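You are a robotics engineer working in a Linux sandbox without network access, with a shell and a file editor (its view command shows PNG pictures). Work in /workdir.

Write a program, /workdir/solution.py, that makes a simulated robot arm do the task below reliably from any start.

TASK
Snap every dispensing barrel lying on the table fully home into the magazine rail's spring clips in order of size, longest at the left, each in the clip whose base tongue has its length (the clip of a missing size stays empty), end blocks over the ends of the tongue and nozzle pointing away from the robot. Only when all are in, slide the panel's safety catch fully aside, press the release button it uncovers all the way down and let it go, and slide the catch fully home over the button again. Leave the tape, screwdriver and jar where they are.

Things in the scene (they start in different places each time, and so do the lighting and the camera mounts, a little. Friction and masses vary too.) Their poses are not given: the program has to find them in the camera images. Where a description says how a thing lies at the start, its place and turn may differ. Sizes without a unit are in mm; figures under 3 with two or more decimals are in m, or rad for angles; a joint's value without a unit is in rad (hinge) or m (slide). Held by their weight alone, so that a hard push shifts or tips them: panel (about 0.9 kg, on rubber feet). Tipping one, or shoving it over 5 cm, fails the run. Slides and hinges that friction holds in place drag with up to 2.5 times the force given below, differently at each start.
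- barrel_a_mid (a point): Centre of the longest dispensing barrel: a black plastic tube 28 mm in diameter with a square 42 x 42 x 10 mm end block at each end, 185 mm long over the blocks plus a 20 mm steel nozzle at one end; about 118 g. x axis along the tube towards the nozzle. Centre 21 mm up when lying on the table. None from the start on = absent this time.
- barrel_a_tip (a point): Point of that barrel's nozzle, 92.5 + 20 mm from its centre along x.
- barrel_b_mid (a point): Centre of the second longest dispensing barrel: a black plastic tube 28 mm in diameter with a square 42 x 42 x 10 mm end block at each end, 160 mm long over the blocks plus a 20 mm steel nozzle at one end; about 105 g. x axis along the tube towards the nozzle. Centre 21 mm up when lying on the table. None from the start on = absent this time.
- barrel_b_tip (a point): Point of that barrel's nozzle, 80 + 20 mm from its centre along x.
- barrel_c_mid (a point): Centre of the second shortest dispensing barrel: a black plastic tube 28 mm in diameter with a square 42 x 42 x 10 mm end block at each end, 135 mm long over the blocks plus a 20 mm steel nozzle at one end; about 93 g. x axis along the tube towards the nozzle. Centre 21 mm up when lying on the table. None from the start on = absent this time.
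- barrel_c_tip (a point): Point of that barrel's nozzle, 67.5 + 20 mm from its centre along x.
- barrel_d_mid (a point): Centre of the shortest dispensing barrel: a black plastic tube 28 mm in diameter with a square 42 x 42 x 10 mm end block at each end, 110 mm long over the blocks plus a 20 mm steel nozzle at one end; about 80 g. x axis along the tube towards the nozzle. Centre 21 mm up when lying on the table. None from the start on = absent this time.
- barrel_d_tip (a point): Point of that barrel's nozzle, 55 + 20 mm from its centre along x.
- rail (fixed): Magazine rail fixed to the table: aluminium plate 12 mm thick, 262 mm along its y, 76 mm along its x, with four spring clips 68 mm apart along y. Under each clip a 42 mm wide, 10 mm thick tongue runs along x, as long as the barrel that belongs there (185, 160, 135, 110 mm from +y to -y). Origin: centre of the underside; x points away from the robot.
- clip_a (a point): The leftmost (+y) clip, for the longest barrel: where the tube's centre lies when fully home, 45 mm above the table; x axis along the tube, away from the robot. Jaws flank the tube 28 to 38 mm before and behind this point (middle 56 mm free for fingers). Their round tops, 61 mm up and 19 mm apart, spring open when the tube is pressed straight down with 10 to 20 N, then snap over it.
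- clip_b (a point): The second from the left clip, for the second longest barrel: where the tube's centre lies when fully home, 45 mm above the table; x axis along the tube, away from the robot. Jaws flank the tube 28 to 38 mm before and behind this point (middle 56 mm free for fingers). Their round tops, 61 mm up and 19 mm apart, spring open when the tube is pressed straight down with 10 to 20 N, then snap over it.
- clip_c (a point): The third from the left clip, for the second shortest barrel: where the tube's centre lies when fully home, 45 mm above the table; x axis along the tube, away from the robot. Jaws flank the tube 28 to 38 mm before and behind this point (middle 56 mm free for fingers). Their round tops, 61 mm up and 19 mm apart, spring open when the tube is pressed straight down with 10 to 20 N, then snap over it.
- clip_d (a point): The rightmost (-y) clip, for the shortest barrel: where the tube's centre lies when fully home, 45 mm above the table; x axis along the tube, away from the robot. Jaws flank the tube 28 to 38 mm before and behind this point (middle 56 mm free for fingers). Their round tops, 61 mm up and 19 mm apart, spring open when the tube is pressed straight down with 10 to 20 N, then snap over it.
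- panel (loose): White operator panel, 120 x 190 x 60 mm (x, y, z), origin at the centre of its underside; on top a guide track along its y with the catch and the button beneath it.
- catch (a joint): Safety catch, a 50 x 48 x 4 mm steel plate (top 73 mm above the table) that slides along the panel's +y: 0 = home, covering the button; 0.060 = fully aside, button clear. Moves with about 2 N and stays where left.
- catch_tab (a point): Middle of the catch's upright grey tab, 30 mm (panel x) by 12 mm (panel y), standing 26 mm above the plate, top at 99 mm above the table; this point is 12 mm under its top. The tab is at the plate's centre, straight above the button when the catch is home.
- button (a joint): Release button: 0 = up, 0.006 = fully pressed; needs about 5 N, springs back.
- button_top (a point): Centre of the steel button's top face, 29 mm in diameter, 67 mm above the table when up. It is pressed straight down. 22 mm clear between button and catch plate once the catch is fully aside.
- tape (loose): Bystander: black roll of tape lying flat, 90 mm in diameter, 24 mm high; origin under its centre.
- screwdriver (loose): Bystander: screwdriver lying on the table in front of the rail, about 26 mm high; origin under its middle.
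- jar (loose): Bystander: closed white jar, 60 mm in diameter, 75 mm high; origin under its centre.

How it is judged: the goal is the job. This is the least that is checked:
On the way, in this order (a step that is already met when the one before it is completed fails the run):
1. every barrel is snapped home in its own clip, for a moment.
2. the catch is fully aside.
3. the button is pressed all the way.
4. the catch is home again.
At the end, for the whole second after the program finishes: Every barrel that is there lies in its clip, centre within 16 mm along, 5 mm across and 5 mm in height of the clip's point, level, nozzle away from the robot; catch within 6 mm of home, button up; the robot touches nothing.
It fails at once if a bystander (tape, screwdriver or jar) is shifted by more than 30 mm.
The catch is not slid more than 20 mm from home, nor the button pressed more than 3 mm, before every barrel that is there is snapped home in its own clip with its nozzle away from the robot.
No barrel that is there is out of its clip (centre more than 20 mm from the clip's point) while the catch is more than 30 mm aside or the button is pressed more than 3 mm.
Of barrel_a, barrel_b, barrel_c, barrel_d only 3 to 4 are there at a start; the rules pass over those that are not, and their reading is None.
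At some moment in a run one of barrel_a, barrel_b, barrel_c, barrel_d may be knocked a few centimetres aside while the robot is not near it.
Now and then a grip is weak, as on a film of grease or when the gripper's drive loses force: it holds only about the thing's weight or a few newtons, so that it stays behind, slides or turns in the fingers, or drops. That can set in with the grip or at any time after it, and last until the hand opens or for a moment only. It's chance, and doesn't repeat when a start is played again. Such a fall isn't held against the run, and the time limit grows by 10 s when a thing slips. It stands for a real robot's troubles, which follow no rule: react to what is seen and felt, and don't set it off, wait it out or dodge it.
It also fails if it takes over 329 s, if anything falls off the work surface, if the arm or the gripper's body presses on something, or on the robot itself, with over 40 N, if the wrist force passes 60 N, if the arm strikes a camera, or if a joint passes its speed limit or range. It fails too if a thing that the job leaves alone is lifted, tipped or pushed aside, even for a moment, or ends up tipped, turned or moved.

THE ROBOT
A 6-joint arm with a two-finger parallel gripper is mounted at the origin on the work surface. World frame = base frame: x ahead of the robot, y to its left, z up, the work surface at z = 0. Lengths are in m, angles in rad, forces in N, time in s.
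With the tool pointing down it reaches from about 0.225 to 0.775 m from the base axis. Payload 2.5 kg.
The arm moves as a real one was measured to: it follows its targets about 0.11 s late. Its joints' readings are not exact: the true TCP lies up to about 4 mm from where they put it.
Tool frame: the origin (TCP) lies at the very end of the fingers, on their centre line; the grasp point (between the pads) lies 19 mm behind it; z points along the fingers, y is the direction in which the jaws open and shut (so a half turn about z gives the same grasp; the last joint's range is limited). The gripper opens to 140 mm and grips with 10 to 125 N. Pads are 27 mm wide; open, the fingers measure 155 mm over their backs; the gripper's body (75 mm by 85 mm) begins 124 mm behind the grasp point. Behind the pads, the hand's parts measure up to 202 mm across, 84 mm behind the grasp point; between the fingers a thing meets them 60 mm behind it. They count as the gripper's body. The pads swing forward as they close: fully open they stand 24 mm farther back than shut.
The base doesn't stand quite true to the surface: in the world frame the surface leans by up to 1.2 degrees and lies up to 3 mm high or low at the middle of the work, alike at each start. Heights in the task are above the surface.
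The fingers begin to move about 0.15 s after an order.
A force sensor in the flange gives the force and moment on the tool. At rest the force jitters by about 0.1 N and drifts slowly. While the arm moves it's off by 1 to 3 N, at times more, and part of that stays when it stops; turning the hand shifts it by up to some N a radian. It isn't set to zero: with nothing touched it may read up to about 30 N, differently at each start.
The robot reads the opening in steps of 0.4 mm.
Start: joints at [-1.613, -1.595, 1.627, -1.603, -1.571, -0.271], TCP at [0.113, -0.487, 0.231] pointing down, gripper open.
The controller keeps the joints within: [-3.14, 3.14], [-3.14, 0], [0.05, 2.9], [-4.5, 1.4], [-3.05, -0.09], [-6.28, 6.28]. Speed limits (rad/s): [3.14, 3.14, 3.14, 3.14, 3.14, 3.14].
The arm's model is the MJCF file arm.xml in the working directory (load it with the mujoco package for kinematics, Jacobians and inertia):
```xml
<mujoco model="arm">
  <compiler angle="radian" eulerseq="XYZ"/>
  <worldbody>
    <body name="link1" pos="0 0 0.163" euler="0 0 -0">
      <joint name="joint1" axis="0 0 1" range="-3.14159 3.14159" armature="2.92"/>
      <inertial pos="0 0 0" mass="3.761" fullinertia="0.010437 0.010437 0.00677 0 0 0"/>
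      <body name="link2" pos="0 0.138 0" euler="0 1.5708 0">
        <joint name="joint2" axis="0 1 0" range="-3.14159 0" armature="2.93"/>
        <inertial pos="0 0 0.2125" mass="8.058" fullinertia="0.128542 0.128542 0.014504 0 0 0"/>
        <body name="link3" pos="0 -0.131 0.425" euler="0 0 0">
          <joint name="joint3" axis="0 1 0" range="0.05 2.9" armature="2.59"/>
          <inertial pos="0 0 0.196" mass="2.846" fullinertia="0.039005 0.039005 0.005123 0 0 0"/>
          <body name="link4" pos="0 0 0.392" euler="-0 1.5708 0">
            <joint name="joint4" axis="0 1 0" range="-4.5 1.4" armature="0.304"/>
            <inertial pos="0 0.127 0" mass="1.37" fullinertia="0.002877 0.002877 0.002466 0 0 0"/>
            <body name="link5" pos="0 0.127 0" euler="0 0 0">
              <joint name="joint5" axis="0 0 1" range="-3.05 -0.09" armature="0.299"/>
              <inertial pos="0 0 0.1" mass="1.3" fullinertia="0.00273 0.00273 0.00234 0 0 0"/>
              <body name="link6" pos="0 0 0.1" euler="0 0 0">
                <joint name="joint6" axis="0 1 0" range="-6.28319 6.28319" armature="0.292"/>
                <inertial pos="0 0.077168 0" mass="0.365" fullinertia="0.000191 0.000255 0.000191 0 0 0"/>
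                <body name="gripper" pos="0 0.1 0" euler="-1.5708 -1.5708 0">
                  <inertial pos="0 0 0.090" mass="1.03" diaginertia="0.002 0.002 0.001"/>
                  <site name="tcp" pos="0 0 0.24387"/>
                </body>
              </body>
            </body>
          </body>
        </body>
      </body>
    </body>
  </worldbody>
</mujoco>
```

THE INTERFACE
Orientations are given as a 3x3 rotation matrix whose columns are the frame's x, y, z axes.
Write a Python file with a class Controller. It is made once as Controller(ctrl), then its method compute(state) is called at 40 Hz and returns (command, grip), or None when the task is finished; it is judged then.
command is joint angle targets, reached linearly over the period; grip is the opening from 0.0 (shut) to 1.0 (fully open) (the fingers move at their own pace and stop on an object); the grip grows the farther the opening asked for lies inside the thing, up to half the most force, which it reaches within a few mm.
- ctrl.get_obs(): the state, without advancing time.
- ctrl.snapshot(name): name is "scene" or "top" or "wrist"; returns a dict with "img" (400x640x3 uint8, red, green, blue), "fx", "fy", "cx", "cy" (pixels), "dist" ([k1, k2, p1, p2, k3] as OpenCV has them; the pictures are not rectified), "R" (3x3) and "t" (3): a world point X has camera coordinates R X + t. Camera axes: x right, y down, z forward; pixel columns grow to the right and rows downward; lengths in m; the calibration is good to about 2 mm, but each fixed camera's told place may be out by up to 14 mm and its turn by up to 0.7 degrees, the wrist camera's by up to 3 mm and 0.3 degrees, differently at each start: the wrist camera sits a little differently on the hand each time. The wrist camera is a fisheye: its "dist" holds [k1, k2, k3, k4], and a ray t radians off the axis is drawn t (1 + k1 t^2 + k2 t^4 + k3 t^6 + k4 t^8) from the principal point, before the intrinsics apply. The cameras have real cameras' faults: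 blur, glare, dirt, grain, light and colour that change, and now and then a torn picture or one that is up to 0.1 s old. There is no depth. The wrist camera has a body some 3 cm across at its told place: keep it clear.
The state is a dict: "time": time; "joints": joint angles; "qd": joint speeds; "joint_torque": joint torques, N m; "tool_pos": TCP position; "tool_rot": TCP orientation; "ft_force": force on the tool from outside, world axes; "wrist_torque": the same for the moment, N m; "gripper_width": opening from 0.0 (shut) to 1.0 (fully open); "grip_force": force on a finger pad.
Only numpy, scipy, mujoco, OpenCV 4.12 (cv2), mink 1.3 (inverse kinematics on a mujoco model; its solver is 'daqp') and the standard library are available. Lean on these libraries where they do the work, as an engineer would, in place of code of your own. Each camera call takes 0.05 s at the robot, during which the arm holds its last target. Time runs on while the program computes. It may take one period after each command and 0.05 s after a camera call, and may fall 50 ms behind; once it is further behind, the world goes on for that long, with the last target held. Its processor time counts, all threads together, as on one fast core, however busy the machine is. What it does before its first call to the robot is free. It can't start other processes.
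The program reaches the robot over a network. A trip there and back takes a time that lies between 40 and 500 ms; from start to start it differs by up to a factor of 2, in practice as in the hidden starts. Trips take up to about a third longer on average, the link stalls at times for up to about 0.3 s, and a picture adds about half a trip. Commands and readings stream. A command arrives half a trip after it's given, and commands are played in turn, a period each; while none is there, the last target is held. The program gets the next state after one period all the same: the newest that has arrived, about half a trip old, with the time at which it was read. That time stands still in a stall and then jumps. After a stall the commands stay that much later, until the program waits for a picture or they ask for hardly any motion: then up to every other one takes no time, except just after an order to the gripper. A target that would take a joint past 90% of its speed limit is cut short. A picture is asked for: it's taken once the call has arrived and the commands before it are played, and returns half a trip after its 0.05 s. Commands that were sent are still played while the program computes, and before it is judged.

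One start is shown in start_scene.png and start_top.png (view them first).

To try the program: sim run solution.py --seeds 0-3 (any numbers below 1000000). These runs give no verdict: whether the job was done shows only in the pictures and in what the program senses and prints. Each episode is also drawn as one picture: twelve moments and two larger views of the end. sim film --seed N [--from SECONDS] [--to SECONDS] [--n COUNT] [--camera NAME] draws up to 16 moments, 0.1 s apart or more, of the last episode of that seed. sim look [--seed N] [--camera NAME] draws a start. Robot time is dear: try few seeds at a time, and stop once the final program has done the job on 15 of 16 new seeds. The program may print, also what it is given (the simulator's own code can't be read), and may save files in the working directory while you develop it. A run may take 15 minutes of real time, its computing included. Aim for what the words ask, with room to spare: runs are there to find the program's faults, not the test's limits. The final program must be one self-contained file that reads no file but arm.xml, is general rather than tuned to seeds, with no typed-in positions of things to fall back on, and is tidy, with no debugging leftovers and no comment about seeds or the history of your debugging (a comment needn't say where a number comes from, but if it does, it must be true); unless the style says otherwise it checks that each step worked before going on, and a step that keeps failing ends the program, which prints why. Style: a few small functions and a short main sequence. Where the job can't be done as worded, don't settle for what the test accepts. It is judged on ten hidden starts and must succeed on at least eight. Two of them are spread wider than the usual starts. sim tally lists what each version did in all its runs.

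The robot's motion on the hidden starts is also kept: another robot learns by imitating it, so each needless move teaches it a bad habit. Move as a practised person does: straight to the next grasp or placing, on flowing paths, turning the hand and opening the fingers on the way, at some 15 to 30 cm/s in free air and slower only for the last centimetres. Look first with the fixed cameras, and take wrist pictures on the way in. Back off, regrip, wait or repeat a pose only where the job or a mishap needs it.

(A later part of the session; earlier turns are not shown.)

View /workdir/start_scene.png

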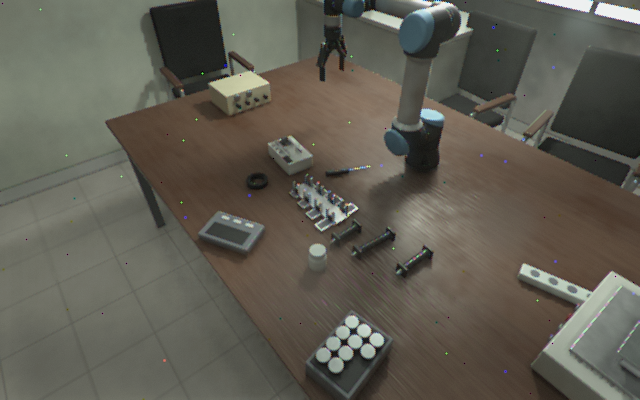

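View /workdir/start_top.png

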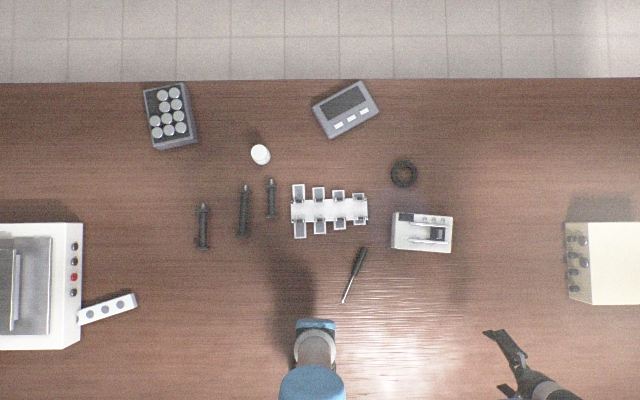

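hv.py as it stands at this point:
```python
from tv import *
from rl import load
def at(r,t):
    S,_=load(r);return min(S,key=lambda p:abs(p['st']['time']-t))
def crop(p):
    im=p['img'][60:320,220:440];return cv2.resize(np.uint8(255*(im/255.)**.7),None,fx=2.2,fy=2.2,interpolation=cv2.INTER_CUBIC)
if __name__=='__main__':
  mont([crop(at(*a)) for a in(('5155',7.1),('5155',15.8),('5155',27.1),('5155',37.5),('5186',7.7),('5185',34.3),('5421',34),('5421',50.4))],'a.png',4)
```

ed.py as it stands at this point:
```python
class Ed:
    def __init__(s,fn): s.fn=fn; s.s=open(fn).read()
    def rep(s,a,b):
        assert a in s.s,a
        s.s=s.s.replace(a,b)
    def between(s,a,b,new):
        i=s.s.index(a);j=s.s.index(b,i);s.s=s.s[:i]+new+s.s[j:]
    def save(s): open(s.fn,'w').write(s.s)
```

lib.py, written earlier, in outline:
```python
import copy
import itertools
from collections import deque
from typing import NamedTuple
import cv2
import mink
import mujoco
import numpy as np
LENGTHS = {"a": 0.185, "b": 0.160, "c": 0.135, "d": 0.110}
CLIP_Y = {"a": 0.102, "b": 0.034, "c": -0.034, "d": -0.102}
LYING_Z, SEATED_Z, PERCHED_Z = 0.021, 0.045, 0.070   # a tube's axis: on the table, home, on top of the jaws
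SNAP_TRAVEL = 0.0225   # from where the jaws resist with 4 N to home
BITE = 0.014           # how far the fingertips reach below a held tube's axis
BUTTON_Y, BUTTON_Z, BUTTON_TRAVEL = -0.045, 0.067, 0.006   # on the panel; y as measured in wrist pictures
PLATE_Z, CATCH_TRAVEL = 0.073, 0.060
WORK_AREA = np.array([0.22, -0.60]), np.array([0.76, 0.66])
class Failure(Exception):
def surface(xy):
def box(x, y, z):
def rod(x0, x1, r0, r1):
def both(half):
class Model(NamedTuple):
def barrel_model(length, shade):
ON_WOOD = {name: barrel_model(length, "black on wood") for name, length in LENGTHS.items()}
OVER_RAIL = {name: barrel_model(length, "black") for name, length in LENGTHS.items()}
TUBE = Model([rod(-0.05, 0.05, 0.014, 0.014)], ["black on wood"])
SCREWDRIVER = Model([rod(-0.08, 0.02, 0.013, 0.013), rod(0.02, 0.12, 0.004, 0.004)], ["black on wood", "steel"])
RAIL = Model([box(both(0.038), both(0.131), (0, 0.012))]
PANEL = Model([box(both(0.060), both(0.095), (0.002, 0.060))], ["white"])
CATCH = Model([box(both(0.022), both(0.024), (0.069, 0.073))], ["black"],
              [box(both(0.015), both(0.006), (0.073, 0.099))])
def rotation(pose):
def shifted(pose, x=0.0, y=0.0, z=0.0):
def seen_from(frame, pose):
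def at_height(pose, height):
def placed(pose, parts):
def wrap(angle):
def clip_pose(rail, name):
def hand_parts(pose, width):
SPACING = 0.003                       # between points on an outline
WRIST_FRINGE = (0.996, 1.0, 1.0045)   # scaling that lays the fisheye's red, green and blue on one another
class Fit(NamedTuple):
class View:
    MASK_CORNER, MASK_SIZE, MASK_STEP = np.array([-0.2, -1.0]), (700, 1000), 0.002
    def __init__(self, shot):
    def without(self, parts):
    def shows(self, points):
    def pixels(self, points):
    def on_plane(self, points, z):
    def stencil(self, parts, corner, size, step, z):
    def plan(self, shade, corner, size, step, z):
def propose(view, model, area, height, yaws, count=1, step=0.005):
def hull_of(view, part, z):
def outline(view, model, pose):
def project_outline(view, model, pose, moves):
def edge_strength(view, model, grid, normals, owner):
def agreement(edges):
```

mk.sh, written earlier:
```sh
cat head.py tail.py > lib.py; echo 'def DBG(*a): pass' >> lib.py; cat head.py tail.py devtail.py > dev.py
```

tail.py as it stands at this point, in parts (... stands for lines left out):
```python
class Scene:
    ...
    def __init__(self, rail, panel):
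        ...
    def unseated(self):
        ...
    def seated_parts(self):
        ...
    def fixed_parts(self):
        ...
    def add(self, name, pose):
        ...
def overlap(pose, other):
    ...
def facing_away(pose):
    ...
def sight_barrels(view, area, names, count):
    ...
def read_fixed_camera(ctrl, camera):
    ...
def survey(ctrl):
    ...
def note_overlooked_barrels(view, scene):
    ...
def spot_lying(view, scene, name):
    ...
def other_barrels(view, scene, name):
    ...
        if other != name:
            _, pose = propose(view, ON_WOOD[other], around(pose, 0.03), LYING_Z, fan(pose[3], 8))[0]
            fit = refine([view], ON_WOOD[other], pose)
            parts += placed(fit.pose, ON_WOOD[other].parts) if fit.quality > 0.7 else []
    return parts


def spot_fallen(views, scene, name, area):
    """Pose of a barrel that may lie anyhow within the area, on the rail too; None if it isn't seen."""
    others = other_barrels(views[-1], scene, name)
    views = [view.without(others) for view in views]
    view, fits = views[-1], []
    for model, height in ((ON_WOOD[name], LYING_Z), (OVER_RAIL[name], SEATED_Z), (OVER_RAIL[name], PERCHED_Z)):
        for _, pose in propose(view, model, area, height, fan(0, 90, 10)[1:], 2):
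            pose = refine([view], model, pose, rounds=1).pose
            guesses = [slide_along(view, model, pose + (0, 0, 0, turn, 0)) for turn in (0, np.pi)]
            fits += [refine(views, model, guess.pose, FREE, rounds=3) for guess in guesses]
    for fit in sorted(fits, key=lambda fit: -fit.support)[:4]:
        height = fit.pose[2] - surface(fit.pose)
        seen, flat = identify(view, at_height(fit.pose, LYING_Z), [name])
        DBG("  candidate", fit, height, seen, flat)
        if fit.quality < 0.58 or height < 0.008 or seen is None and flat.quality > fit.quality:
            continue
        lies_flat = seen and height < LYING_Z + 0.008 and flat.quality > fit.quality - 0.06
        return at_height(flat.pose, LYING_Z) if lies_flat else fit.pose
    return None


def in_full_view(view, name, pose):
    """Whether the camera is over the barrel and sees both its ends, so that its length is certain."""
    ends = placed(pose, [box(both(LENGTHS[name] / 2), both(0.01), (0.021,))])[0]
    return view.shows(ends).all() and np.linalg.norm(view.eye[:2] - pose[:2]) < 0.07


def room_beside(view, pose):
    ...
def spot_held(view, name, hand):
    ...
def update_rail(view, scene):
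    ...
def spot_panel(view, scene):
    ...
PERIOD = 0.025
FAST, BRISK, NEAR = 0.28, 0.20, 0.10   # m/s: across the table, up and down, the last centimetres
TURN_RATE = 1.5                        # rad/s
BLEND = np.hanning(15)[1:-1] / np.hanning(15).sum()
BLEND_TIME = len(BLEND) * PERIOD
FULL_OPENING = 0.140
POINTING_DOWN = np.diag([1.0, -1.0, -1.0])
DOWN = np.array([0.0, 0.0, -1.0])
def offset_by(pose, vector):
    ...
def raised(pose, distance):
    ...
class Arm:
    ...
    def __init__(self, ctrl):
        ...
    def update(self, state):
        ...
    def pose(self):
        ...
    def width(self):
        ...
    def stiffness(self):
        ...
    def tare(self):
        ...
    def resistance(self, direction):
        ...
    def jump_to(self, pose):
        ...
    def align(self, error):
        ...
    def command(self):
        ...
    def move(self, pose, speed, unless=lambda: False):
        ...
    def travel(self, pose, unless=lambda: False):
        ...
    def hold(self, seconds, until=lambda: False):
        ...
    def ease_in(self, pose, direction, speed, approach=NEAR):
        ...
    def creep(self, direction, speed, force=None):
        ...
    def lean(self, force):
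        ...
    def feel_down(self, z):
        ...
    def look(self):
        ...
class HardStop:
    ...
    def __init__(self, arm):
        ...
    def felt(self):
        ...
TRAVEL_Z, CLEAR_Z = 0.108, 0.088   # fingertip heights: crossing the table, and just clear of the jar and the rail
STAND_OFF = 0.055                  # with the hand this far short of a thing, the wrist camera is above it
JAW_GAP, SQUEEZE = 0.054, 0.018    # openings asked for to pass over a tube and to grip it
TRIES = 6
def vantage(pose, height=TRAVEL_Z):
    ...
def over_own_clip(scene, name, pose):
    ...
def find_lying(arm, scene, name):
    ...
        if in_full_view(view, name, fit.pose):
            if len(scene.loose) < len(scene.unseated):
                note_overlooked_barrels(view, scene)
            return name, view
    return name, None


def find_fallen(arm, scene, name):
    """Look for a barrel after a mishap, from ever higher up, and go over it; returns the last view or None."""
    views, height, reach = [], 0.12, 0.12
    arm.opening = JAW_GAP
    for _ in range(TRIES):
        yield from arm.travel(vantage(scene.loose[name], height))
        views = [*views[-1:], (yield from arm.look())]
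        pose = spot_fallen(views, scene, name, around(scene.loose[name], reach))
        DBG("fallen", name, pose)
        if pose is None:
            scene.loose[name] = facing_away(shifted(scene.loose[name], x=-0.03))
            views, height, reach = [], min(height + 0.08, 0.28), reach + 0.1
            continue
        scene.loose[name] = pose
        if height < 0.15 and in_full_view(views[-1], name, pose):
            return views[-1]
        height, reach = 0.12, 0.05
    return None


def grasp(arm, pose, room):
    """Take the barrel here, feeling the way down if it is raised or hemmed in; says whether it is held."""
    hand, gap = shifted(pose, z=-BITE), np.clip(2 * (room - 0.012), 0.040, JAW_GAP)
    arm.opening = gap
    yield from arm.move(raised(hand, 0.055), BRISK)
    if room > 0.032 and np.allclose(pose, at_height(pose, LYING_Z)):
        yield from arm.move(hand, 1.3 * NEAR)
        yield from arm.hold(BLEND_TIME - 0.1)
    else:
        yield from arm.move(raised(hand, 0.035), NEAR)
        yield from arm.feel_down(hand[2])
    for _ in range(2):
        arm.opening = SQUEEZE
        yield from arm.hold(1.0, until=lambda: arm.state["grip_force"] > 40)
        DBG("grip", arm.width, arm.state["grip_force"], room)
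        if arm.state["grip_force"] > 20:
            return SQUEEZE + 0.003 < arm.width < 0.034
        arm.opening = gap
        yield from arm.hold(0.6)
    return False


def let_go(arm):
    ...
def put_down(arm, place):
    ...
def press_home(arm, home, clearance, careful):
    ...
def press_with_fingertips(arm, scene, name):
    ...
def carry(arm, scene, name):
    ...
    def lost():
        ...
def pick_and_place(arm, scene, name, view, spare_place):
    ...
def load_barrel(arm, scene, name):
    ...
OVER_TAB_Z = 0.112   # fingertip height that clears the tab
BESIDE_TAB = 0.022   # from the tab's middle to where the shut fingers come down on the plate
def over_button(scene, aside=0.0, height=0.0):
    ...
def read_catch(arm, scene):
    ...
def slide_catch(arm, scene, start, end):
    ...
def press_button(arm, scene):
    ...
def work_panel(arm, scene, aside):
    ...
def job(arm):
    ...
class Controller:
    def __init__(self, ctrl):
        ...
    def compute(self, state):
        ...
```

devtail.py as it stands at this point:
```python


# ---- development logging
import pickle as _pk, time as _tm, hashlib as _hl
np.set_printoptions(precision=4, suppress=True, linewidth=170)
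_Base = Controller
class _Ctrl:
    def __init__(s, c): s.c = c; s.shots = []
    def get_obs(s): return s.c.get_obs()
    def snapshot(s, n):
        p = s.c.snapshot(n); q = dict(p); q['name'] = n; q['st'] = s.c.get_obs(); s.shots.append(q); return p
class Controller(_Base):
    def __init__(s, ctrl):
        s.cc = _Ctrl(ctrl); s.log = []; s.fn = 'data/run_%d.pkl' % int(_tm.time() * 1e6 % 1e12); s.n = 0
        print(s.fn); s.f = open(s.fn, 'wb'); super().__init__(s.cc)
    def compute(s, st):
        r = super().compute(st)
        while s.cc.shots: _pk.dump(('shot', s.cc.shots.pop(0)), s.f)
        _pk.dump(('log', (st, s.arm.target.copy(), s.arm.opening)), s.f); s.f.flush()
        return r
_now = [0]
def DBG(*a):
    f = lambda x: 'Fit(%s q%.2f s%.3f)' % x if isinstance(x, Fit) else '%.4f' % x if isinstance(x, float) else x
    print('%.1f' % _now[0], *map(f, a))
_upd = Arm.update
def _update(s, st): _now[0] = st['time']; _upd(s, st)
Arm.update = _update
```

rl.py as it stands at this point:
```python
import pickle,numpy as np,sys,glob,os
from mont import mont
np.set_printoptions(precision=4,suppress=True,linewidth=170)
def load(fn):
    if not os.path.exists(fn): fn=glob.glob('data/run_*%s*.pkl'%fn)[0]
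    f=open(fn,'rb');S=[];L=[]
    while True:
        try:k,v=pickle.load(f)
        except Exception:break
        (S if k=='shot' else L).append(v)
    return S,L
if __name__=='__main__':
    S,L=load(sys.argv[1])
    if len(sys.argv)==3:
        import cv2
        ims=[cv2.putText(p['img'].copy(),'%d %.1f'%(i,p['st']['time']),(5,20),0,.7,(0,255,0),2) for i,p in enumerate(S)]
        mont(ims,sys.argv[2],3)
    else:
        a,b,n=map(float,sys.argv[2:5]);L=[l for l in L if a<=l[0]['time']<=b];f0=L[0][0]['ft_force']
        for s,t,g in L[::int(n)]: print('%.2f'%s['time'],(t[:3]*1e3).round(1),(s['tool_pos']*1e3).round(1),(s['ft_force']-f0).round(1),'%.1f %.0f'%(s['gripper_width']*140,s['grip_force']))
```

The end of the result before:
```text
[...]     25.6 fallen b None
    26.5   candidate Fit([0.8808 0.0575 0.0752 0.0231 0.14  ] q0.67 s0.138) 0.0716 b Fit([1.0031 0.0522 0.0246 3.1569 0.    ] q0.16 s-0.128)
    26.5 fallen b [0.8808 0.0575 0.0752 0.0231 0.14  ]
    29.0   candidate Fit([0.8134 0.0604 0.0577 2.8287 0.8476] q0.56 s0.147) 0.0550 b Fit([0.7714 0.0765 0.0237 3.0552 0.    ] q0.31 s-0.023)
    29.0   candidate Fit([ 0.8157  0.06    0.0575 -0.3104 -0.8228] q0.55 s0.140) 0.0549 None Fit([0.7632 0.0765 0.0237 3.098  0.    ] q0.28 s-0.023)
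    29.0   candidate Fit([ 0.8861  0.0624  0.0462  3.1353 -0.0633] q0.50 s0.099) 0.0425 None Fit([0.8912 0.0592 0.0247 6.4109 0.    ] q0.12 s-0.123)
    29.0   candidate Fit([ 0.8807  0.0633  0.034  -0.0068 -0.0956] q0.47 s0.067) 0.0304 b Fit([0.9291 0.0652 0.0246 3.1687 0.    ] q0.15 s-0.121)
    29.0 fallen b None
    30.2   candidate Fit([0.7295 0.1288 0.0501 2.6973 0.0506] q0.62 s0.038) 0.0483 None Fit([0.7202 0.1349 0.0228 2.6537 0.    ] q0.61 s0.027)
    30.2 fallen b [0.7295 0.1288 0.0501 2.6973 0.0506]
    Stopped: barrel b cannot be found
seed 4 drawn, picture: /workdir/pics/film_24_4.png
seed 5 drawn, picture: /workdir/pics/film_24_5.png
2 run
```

```bash
cd /workdir; cat > sv.py <<'E'
from hv import *
mont([cv2.putText(np.uint8(255*(at(*a.split(':')[:1],float(a.split(':')[1]))['img']/255.)**.75),a,(5,20),0,.7,(0,255,0),2) for a in sys.argv[1:]],'a.png',3)
E
python sv.py 4314:22.4 4314:44.6 4314:47.1 4314:53.3 0762:8.6 0762:23.4 0762:24.5 0762:26.5 4314:34.2
```

View /workdir/a.png

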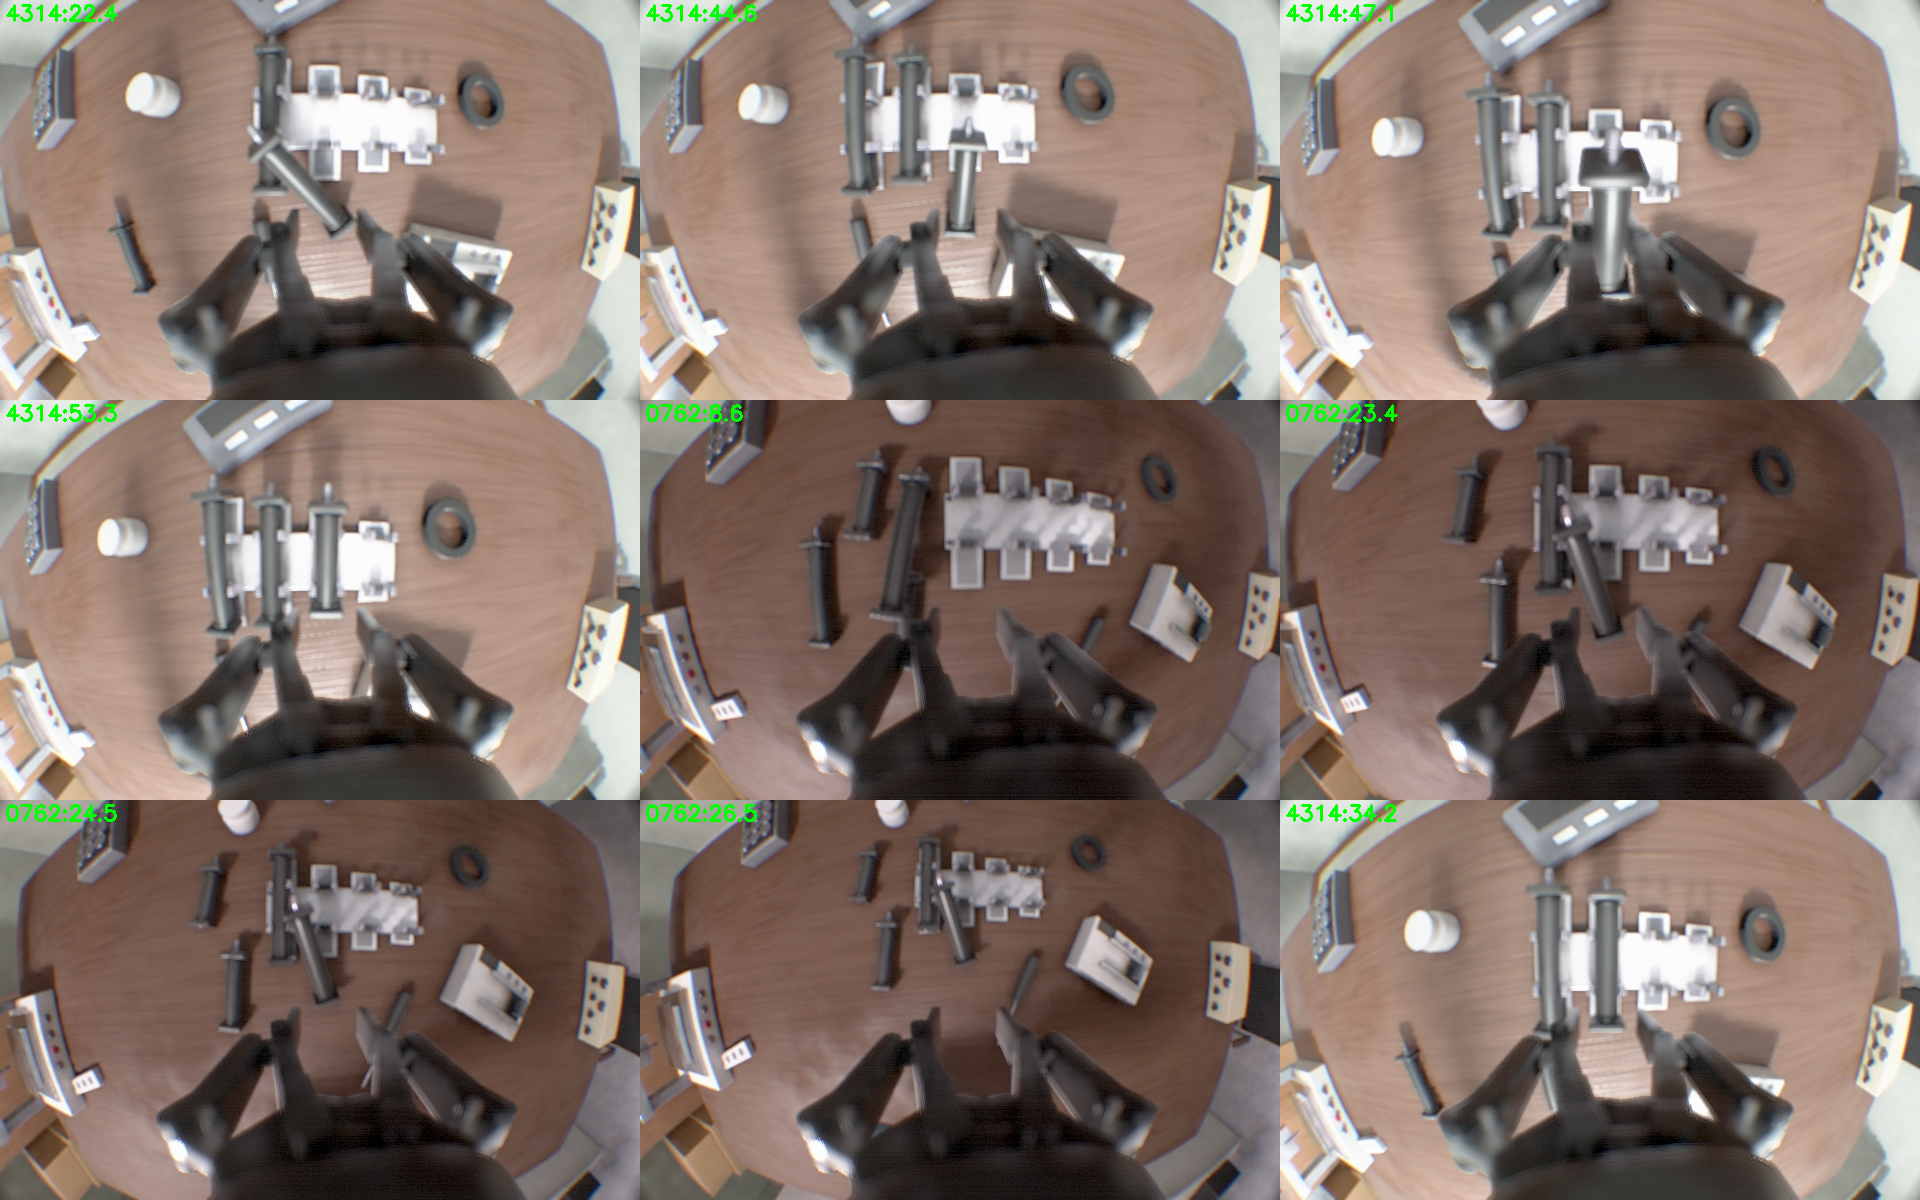

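```bash
cd /workdir; python - <<'E'
from ed import Ed
e=Ed('tail.py')
e.between("def spot_fallen","def in_full_view",'''def resting_poses(view, pose, length):
    """Ways to rest, level or leaning with one end on the table, that all look like this pose in the view."""
    level = [(height, 0.0) for height in (LYING_Z, SEATED_Z, PERCHED_Z, PERCHED_Z + 0.02)]
    leaning = [(LYING_Z + length / 2 * abs(np.sin(pitch)), pitch) for pitch in (-0.7, -0.45, -0.2, 0.2, 0.45, 0.7)]
    for height, pitch in level + leaning:
        z = surface(pose) + height
        back, front = (view.on_plane(shifted(pose, x=x * np.cos(pitch))[None, :3], z - x * np.sin(pitch))[0]
                       for x in both(length / 2))
        yaw = np.arctan2(*(front - back)[::-1])
        yield np.r_[(back + front) / 2, z, yaw, pitch]
        yield np.r_[(back + front) / 2, z, yaw + np.pi, -pitch]


def crosses_rail(scene, name, pose):
    axis = (seen_from(scene.rail, shifted(pose, x=x)) for x in np.linspace(*both(LENGTHS[name] / 2), 9))
    return any(abs(y) < 0.135 and abs(x) < 0.075 + 0.18 * y for x, y, _ in axis)


def spot_fallen(views, scene, name, area):
    """Fit of a barrel that may rest anyhow within the area of the first view; None if it isn't seen."""
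    views = [view.without(other_barrels(view, scene, name)) for view in views]
    view, model, guesses = views[0], OVER_RAIL[name], []
    for shape in (ON_WOOD[name], model):
        for _, pose in propose(view, shape, area, SEATED_Z, fan(0, 90, 10)[1:], 2):
            pose = refine([view], shape, pose, rounds=1).pose
            guesses += [slide_along(view, model, rest) for rest in resting_poses(view, pose, LENGTHS[name])]
    guesses.sort(key=lambda fit: -fit.support)
    fits = [refine(views, model, guess.pose, FREE, rounds=3) for guess in guesses[:16]]
    for fit in sorted(fits, key=lambda fit: -fit.support):
        DBG("  candidate", fit, fit.pose[2] - surface(fit.pose))
        if fit.quality < 0.55 or fit.support < 0.06 * len(views):
            break
        seen, flat = identify(view, at_height(fit.pose, LYING_Z), [name])
        if seen is None and flat.quality > fit.quality or not 0.22 < np.hypot(*fit.pose[:2]) < 0.78:
            continue
        if seen and not crosses_rail(scene, name, flat.pose):
            flat = refine(views, ON_WOOD[name], flat.pose)
            DBG("  flat", flat)
            if flat.quality > max(fit.quality - 0.04, 0.7):
                return flat._replace(pose=at_height(flat.pose, LYING_Z))
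        return fit
    return None


def lies_flat(pose):
    return np.allclose(pose, at_height(pose, LYING_Z))


''')
e.between("def find_fallen","def grasp",'''def find_fallen(arm, scene, name):
    """Look for a barrel after a mishap, from ever higher up, and go over it; returns that view or None."""
    height, reach = 0.12, 0.12
    arm.opening = JAW_GAP
    for _ in range(TRIES):
        yield from arm.travel(vantage(scene.loose[name], height))
        view = yield from arm.look()
        fit = spot_fallen([view], scene, name, around(scene.loose[name], reach))
        DBG("fallen", name, fit)
        if fit is None:
            scene.loose[name] = facing_away(scene.loose[name])
            height, reach = min(height + 0.08, 0.28), reach + 0.08
            continue
        scene.loose[name] = pose = fit.pose
        if height > 0.12 or not in_full_view(view, name, pose):
            height, reach = 0.12, 0.06
            continue
        if not lies_flat(pose) and not over_own_clip(scene, name, pose):   # its height takes a view from the side
            yield from arm.move(at_height(shifted(arm.goal, y=-0.07), 0.14), BRISK)
            fit = spot_fallen([view, (yield from arm.look())], scene, name, around(pose, 0.03)) or fit
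            DBG("stereo", name, fit)
            scene.loose[name] = fit.pose
        return view
    return None


''')
e.rep("np.allclose(pose, at_height(pose, LYING_Z)):","lies_flat(pose):")
e.save()
E
cat >> devtail.py <<'E'
_sf = spot_fallen
def spot_fallen(views, scene, name, area):
    _extra.append(('fallen', dict(t=_now[0], n=len(views), scene=copy.deepcopy(scene.__dict__), name=name, area=area)))
    return _sf(views, scene, name, area)
_extra = []
E
sed -i "s/        while s.cc.shots:/        while _extra: _pk.dump(_extra.pop(0), s.f)\n        while s.cc.shots:/" devtail.py
sed -i "s/(S if k=='shot' else L).append(v)/(S if k=='shot' else L if k=='log' else X).append(v)/; s/^def load/X=[]\ndef load/" rl.py
sh mk.sh; cat > fv.py <<'E'
from hv import *
import lib; lib.DBG=lambda *a: print(*['Fit(%s q%.2f s%.3f)'%x if isinstance(x,Fit) else x for x in a])
r4=np.array([0.637,-0.1577,0,-0.121,0]);r5=np.array([0.5603,-0.0763,0,-0.065,0]);ims=[]
l5={'d':np.array([0.6131,0.1544,0.0212,-0.2258,0]),'c':np.array([0.4399,0.1189,0.0186,-0.1974,0])}
for r,ts,rail,seated,loose,n in(('4314',[22.4],r4,'a',{},'b'),('4314',[44.6],r4,'ab',{},'c'),('4314',[53.3],r4,'ab',{},'c'),('4314',[34.2],r4,'a',{},'b'),('0762',[8.6],r5,'',l5,'a'),('0762',[23.4],r5,'a',l5,'b'),('0762',[24.5],r5,'a',l5,'b'),('4314',[9.4],r4,'',{},'a')):
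    sc=Scene(rail,rail+(0,-.4,0,0,0));sc.seated=list(seated);sc.loose=dict(loose);ps=[at(r,t) for t in ts];vs=[mk(p) for p in ps]
    t=time.process_time();print(r,ts);f=spot_fallen(vs,sc,n,around(vs[0].eye,.12));print('=>',f,time.process_time()-t)
    im=crop(ps[0])
    if f: 
        for u in vs[0].pixels(outline(vs[0],OVER_RAIL[n],f.pose)[0]): cv2.circle(im,tuple(np.int32((u-(220,60)+.5)*2.2)),1,(0,255,0),-1)
    ims.append(im)
mont(ims,'a.png',4)
E
OMP_NUM_THREADS=1 python fv.py
```

View /workdir/a.png

```text
4314 [22.4]
  candidate Fit([ 0.6676 -0.2666  0.0021  4.5351 -0.0569] q0.52 s0.059) 0.003503734761030905
=> None 0.5095566509999999
4314 [44.6]
  candidate Fit([ 0.5489 -0.1796  0.0058  2.9484  0.2718] q0.75 s0.139) 0.008438345186066211
=> Fit(pose=array([ 0.5489, -0.1796,  0.0058,  2.9484,  0.2718]), quality=np.float64(0.750298550251081), support=np.float64(0.13871822589942812)) 0.47081745499999994
4314 [53.3]
  candidate Fit([ 0.638  -0.1932  0.0246 -0.1303 -0.0635] q0.76 s0.156) 0.02595252757212817
=> Fit(pose=array([ 0.638 , -0.1932,  0.0246, -0.1303, -0.0635]), quality=np.float64(0.7635851984988242), support=np.float64(0.15597805015599558)) 0.48797620900000016
4314 [34.2]
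  candidate Fit([ 0.6445 -0.1251  0.0462 -0.121  -0.0744] q0.78 s0.180) 0.0470853093108724
=> Fit(pose=array([ 0.6445, -0.1251,  0.0462, -0.121 , -0.0744]), quality=np.float64(0.7781330970399513), support=np.float64(0.1803694872880568)) 0.525045763
0762 [8.6]
  candidate Fit([ 0.5422  0.1094  0.0279 -0.2368  0.1733] q0.67 s0.145) 0.02893839237449122
  flat Fit([ 0.5368  0.1115  0.02   -0.2728  0.    ] q0.69 s0.155)
=> Fit(pose=array([ 0.5422,  0.1094,  0.0279, -0.2368,  0.1733]), quality=np.float64(0.6748653188616951), support=np.float64(0.14512888835897497)) 0.568881814
0762 [23.4]
  candidate Fit([ 0.4795 -0.0185  0.0148  3.3853  0.2772] q0.67 s0.111) 0.01744756986079265
=> Fit(pose=array([ 0.4795, -0.0185,  0.0148,  3.3853,  0.2772]), quality=np.float64(0.6732828180831286), support=np.float64(0.11149938977791649)) 0.5181849239999998
0762 [24.5]
  candidate Fit([ 0.4826 -0.0186  0.0149  3.3828  0.2514] q0.64 s0.100) 0.017509073256098302
=> Fit(pose=array([ 0.4826, -0.0186,  0.0149,  3.3828,  0.2514]), quality=np.float64(0.6380809237137344), support=np.float64(0.09999398795976842)) 0.5185328230000001
4314 [9.4]
  candidate Fit([ 0.5881  0.0147  0.023  -0.0616  0.0576] q0.80 s0.170) 0.02389612617097272
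  flat Fit([ 0.5878  0.015   0.0201 -0.0662  0.    ] q0.85 s0.196)
=> Fit(pose=array([ 0.5878,  0.015 ,  0.0201, -0.0662,  0.    ]), quality=np.float64(0.8464010056270204), support=np.float64(0.19552364046463488)) 0.4623567269999995
```

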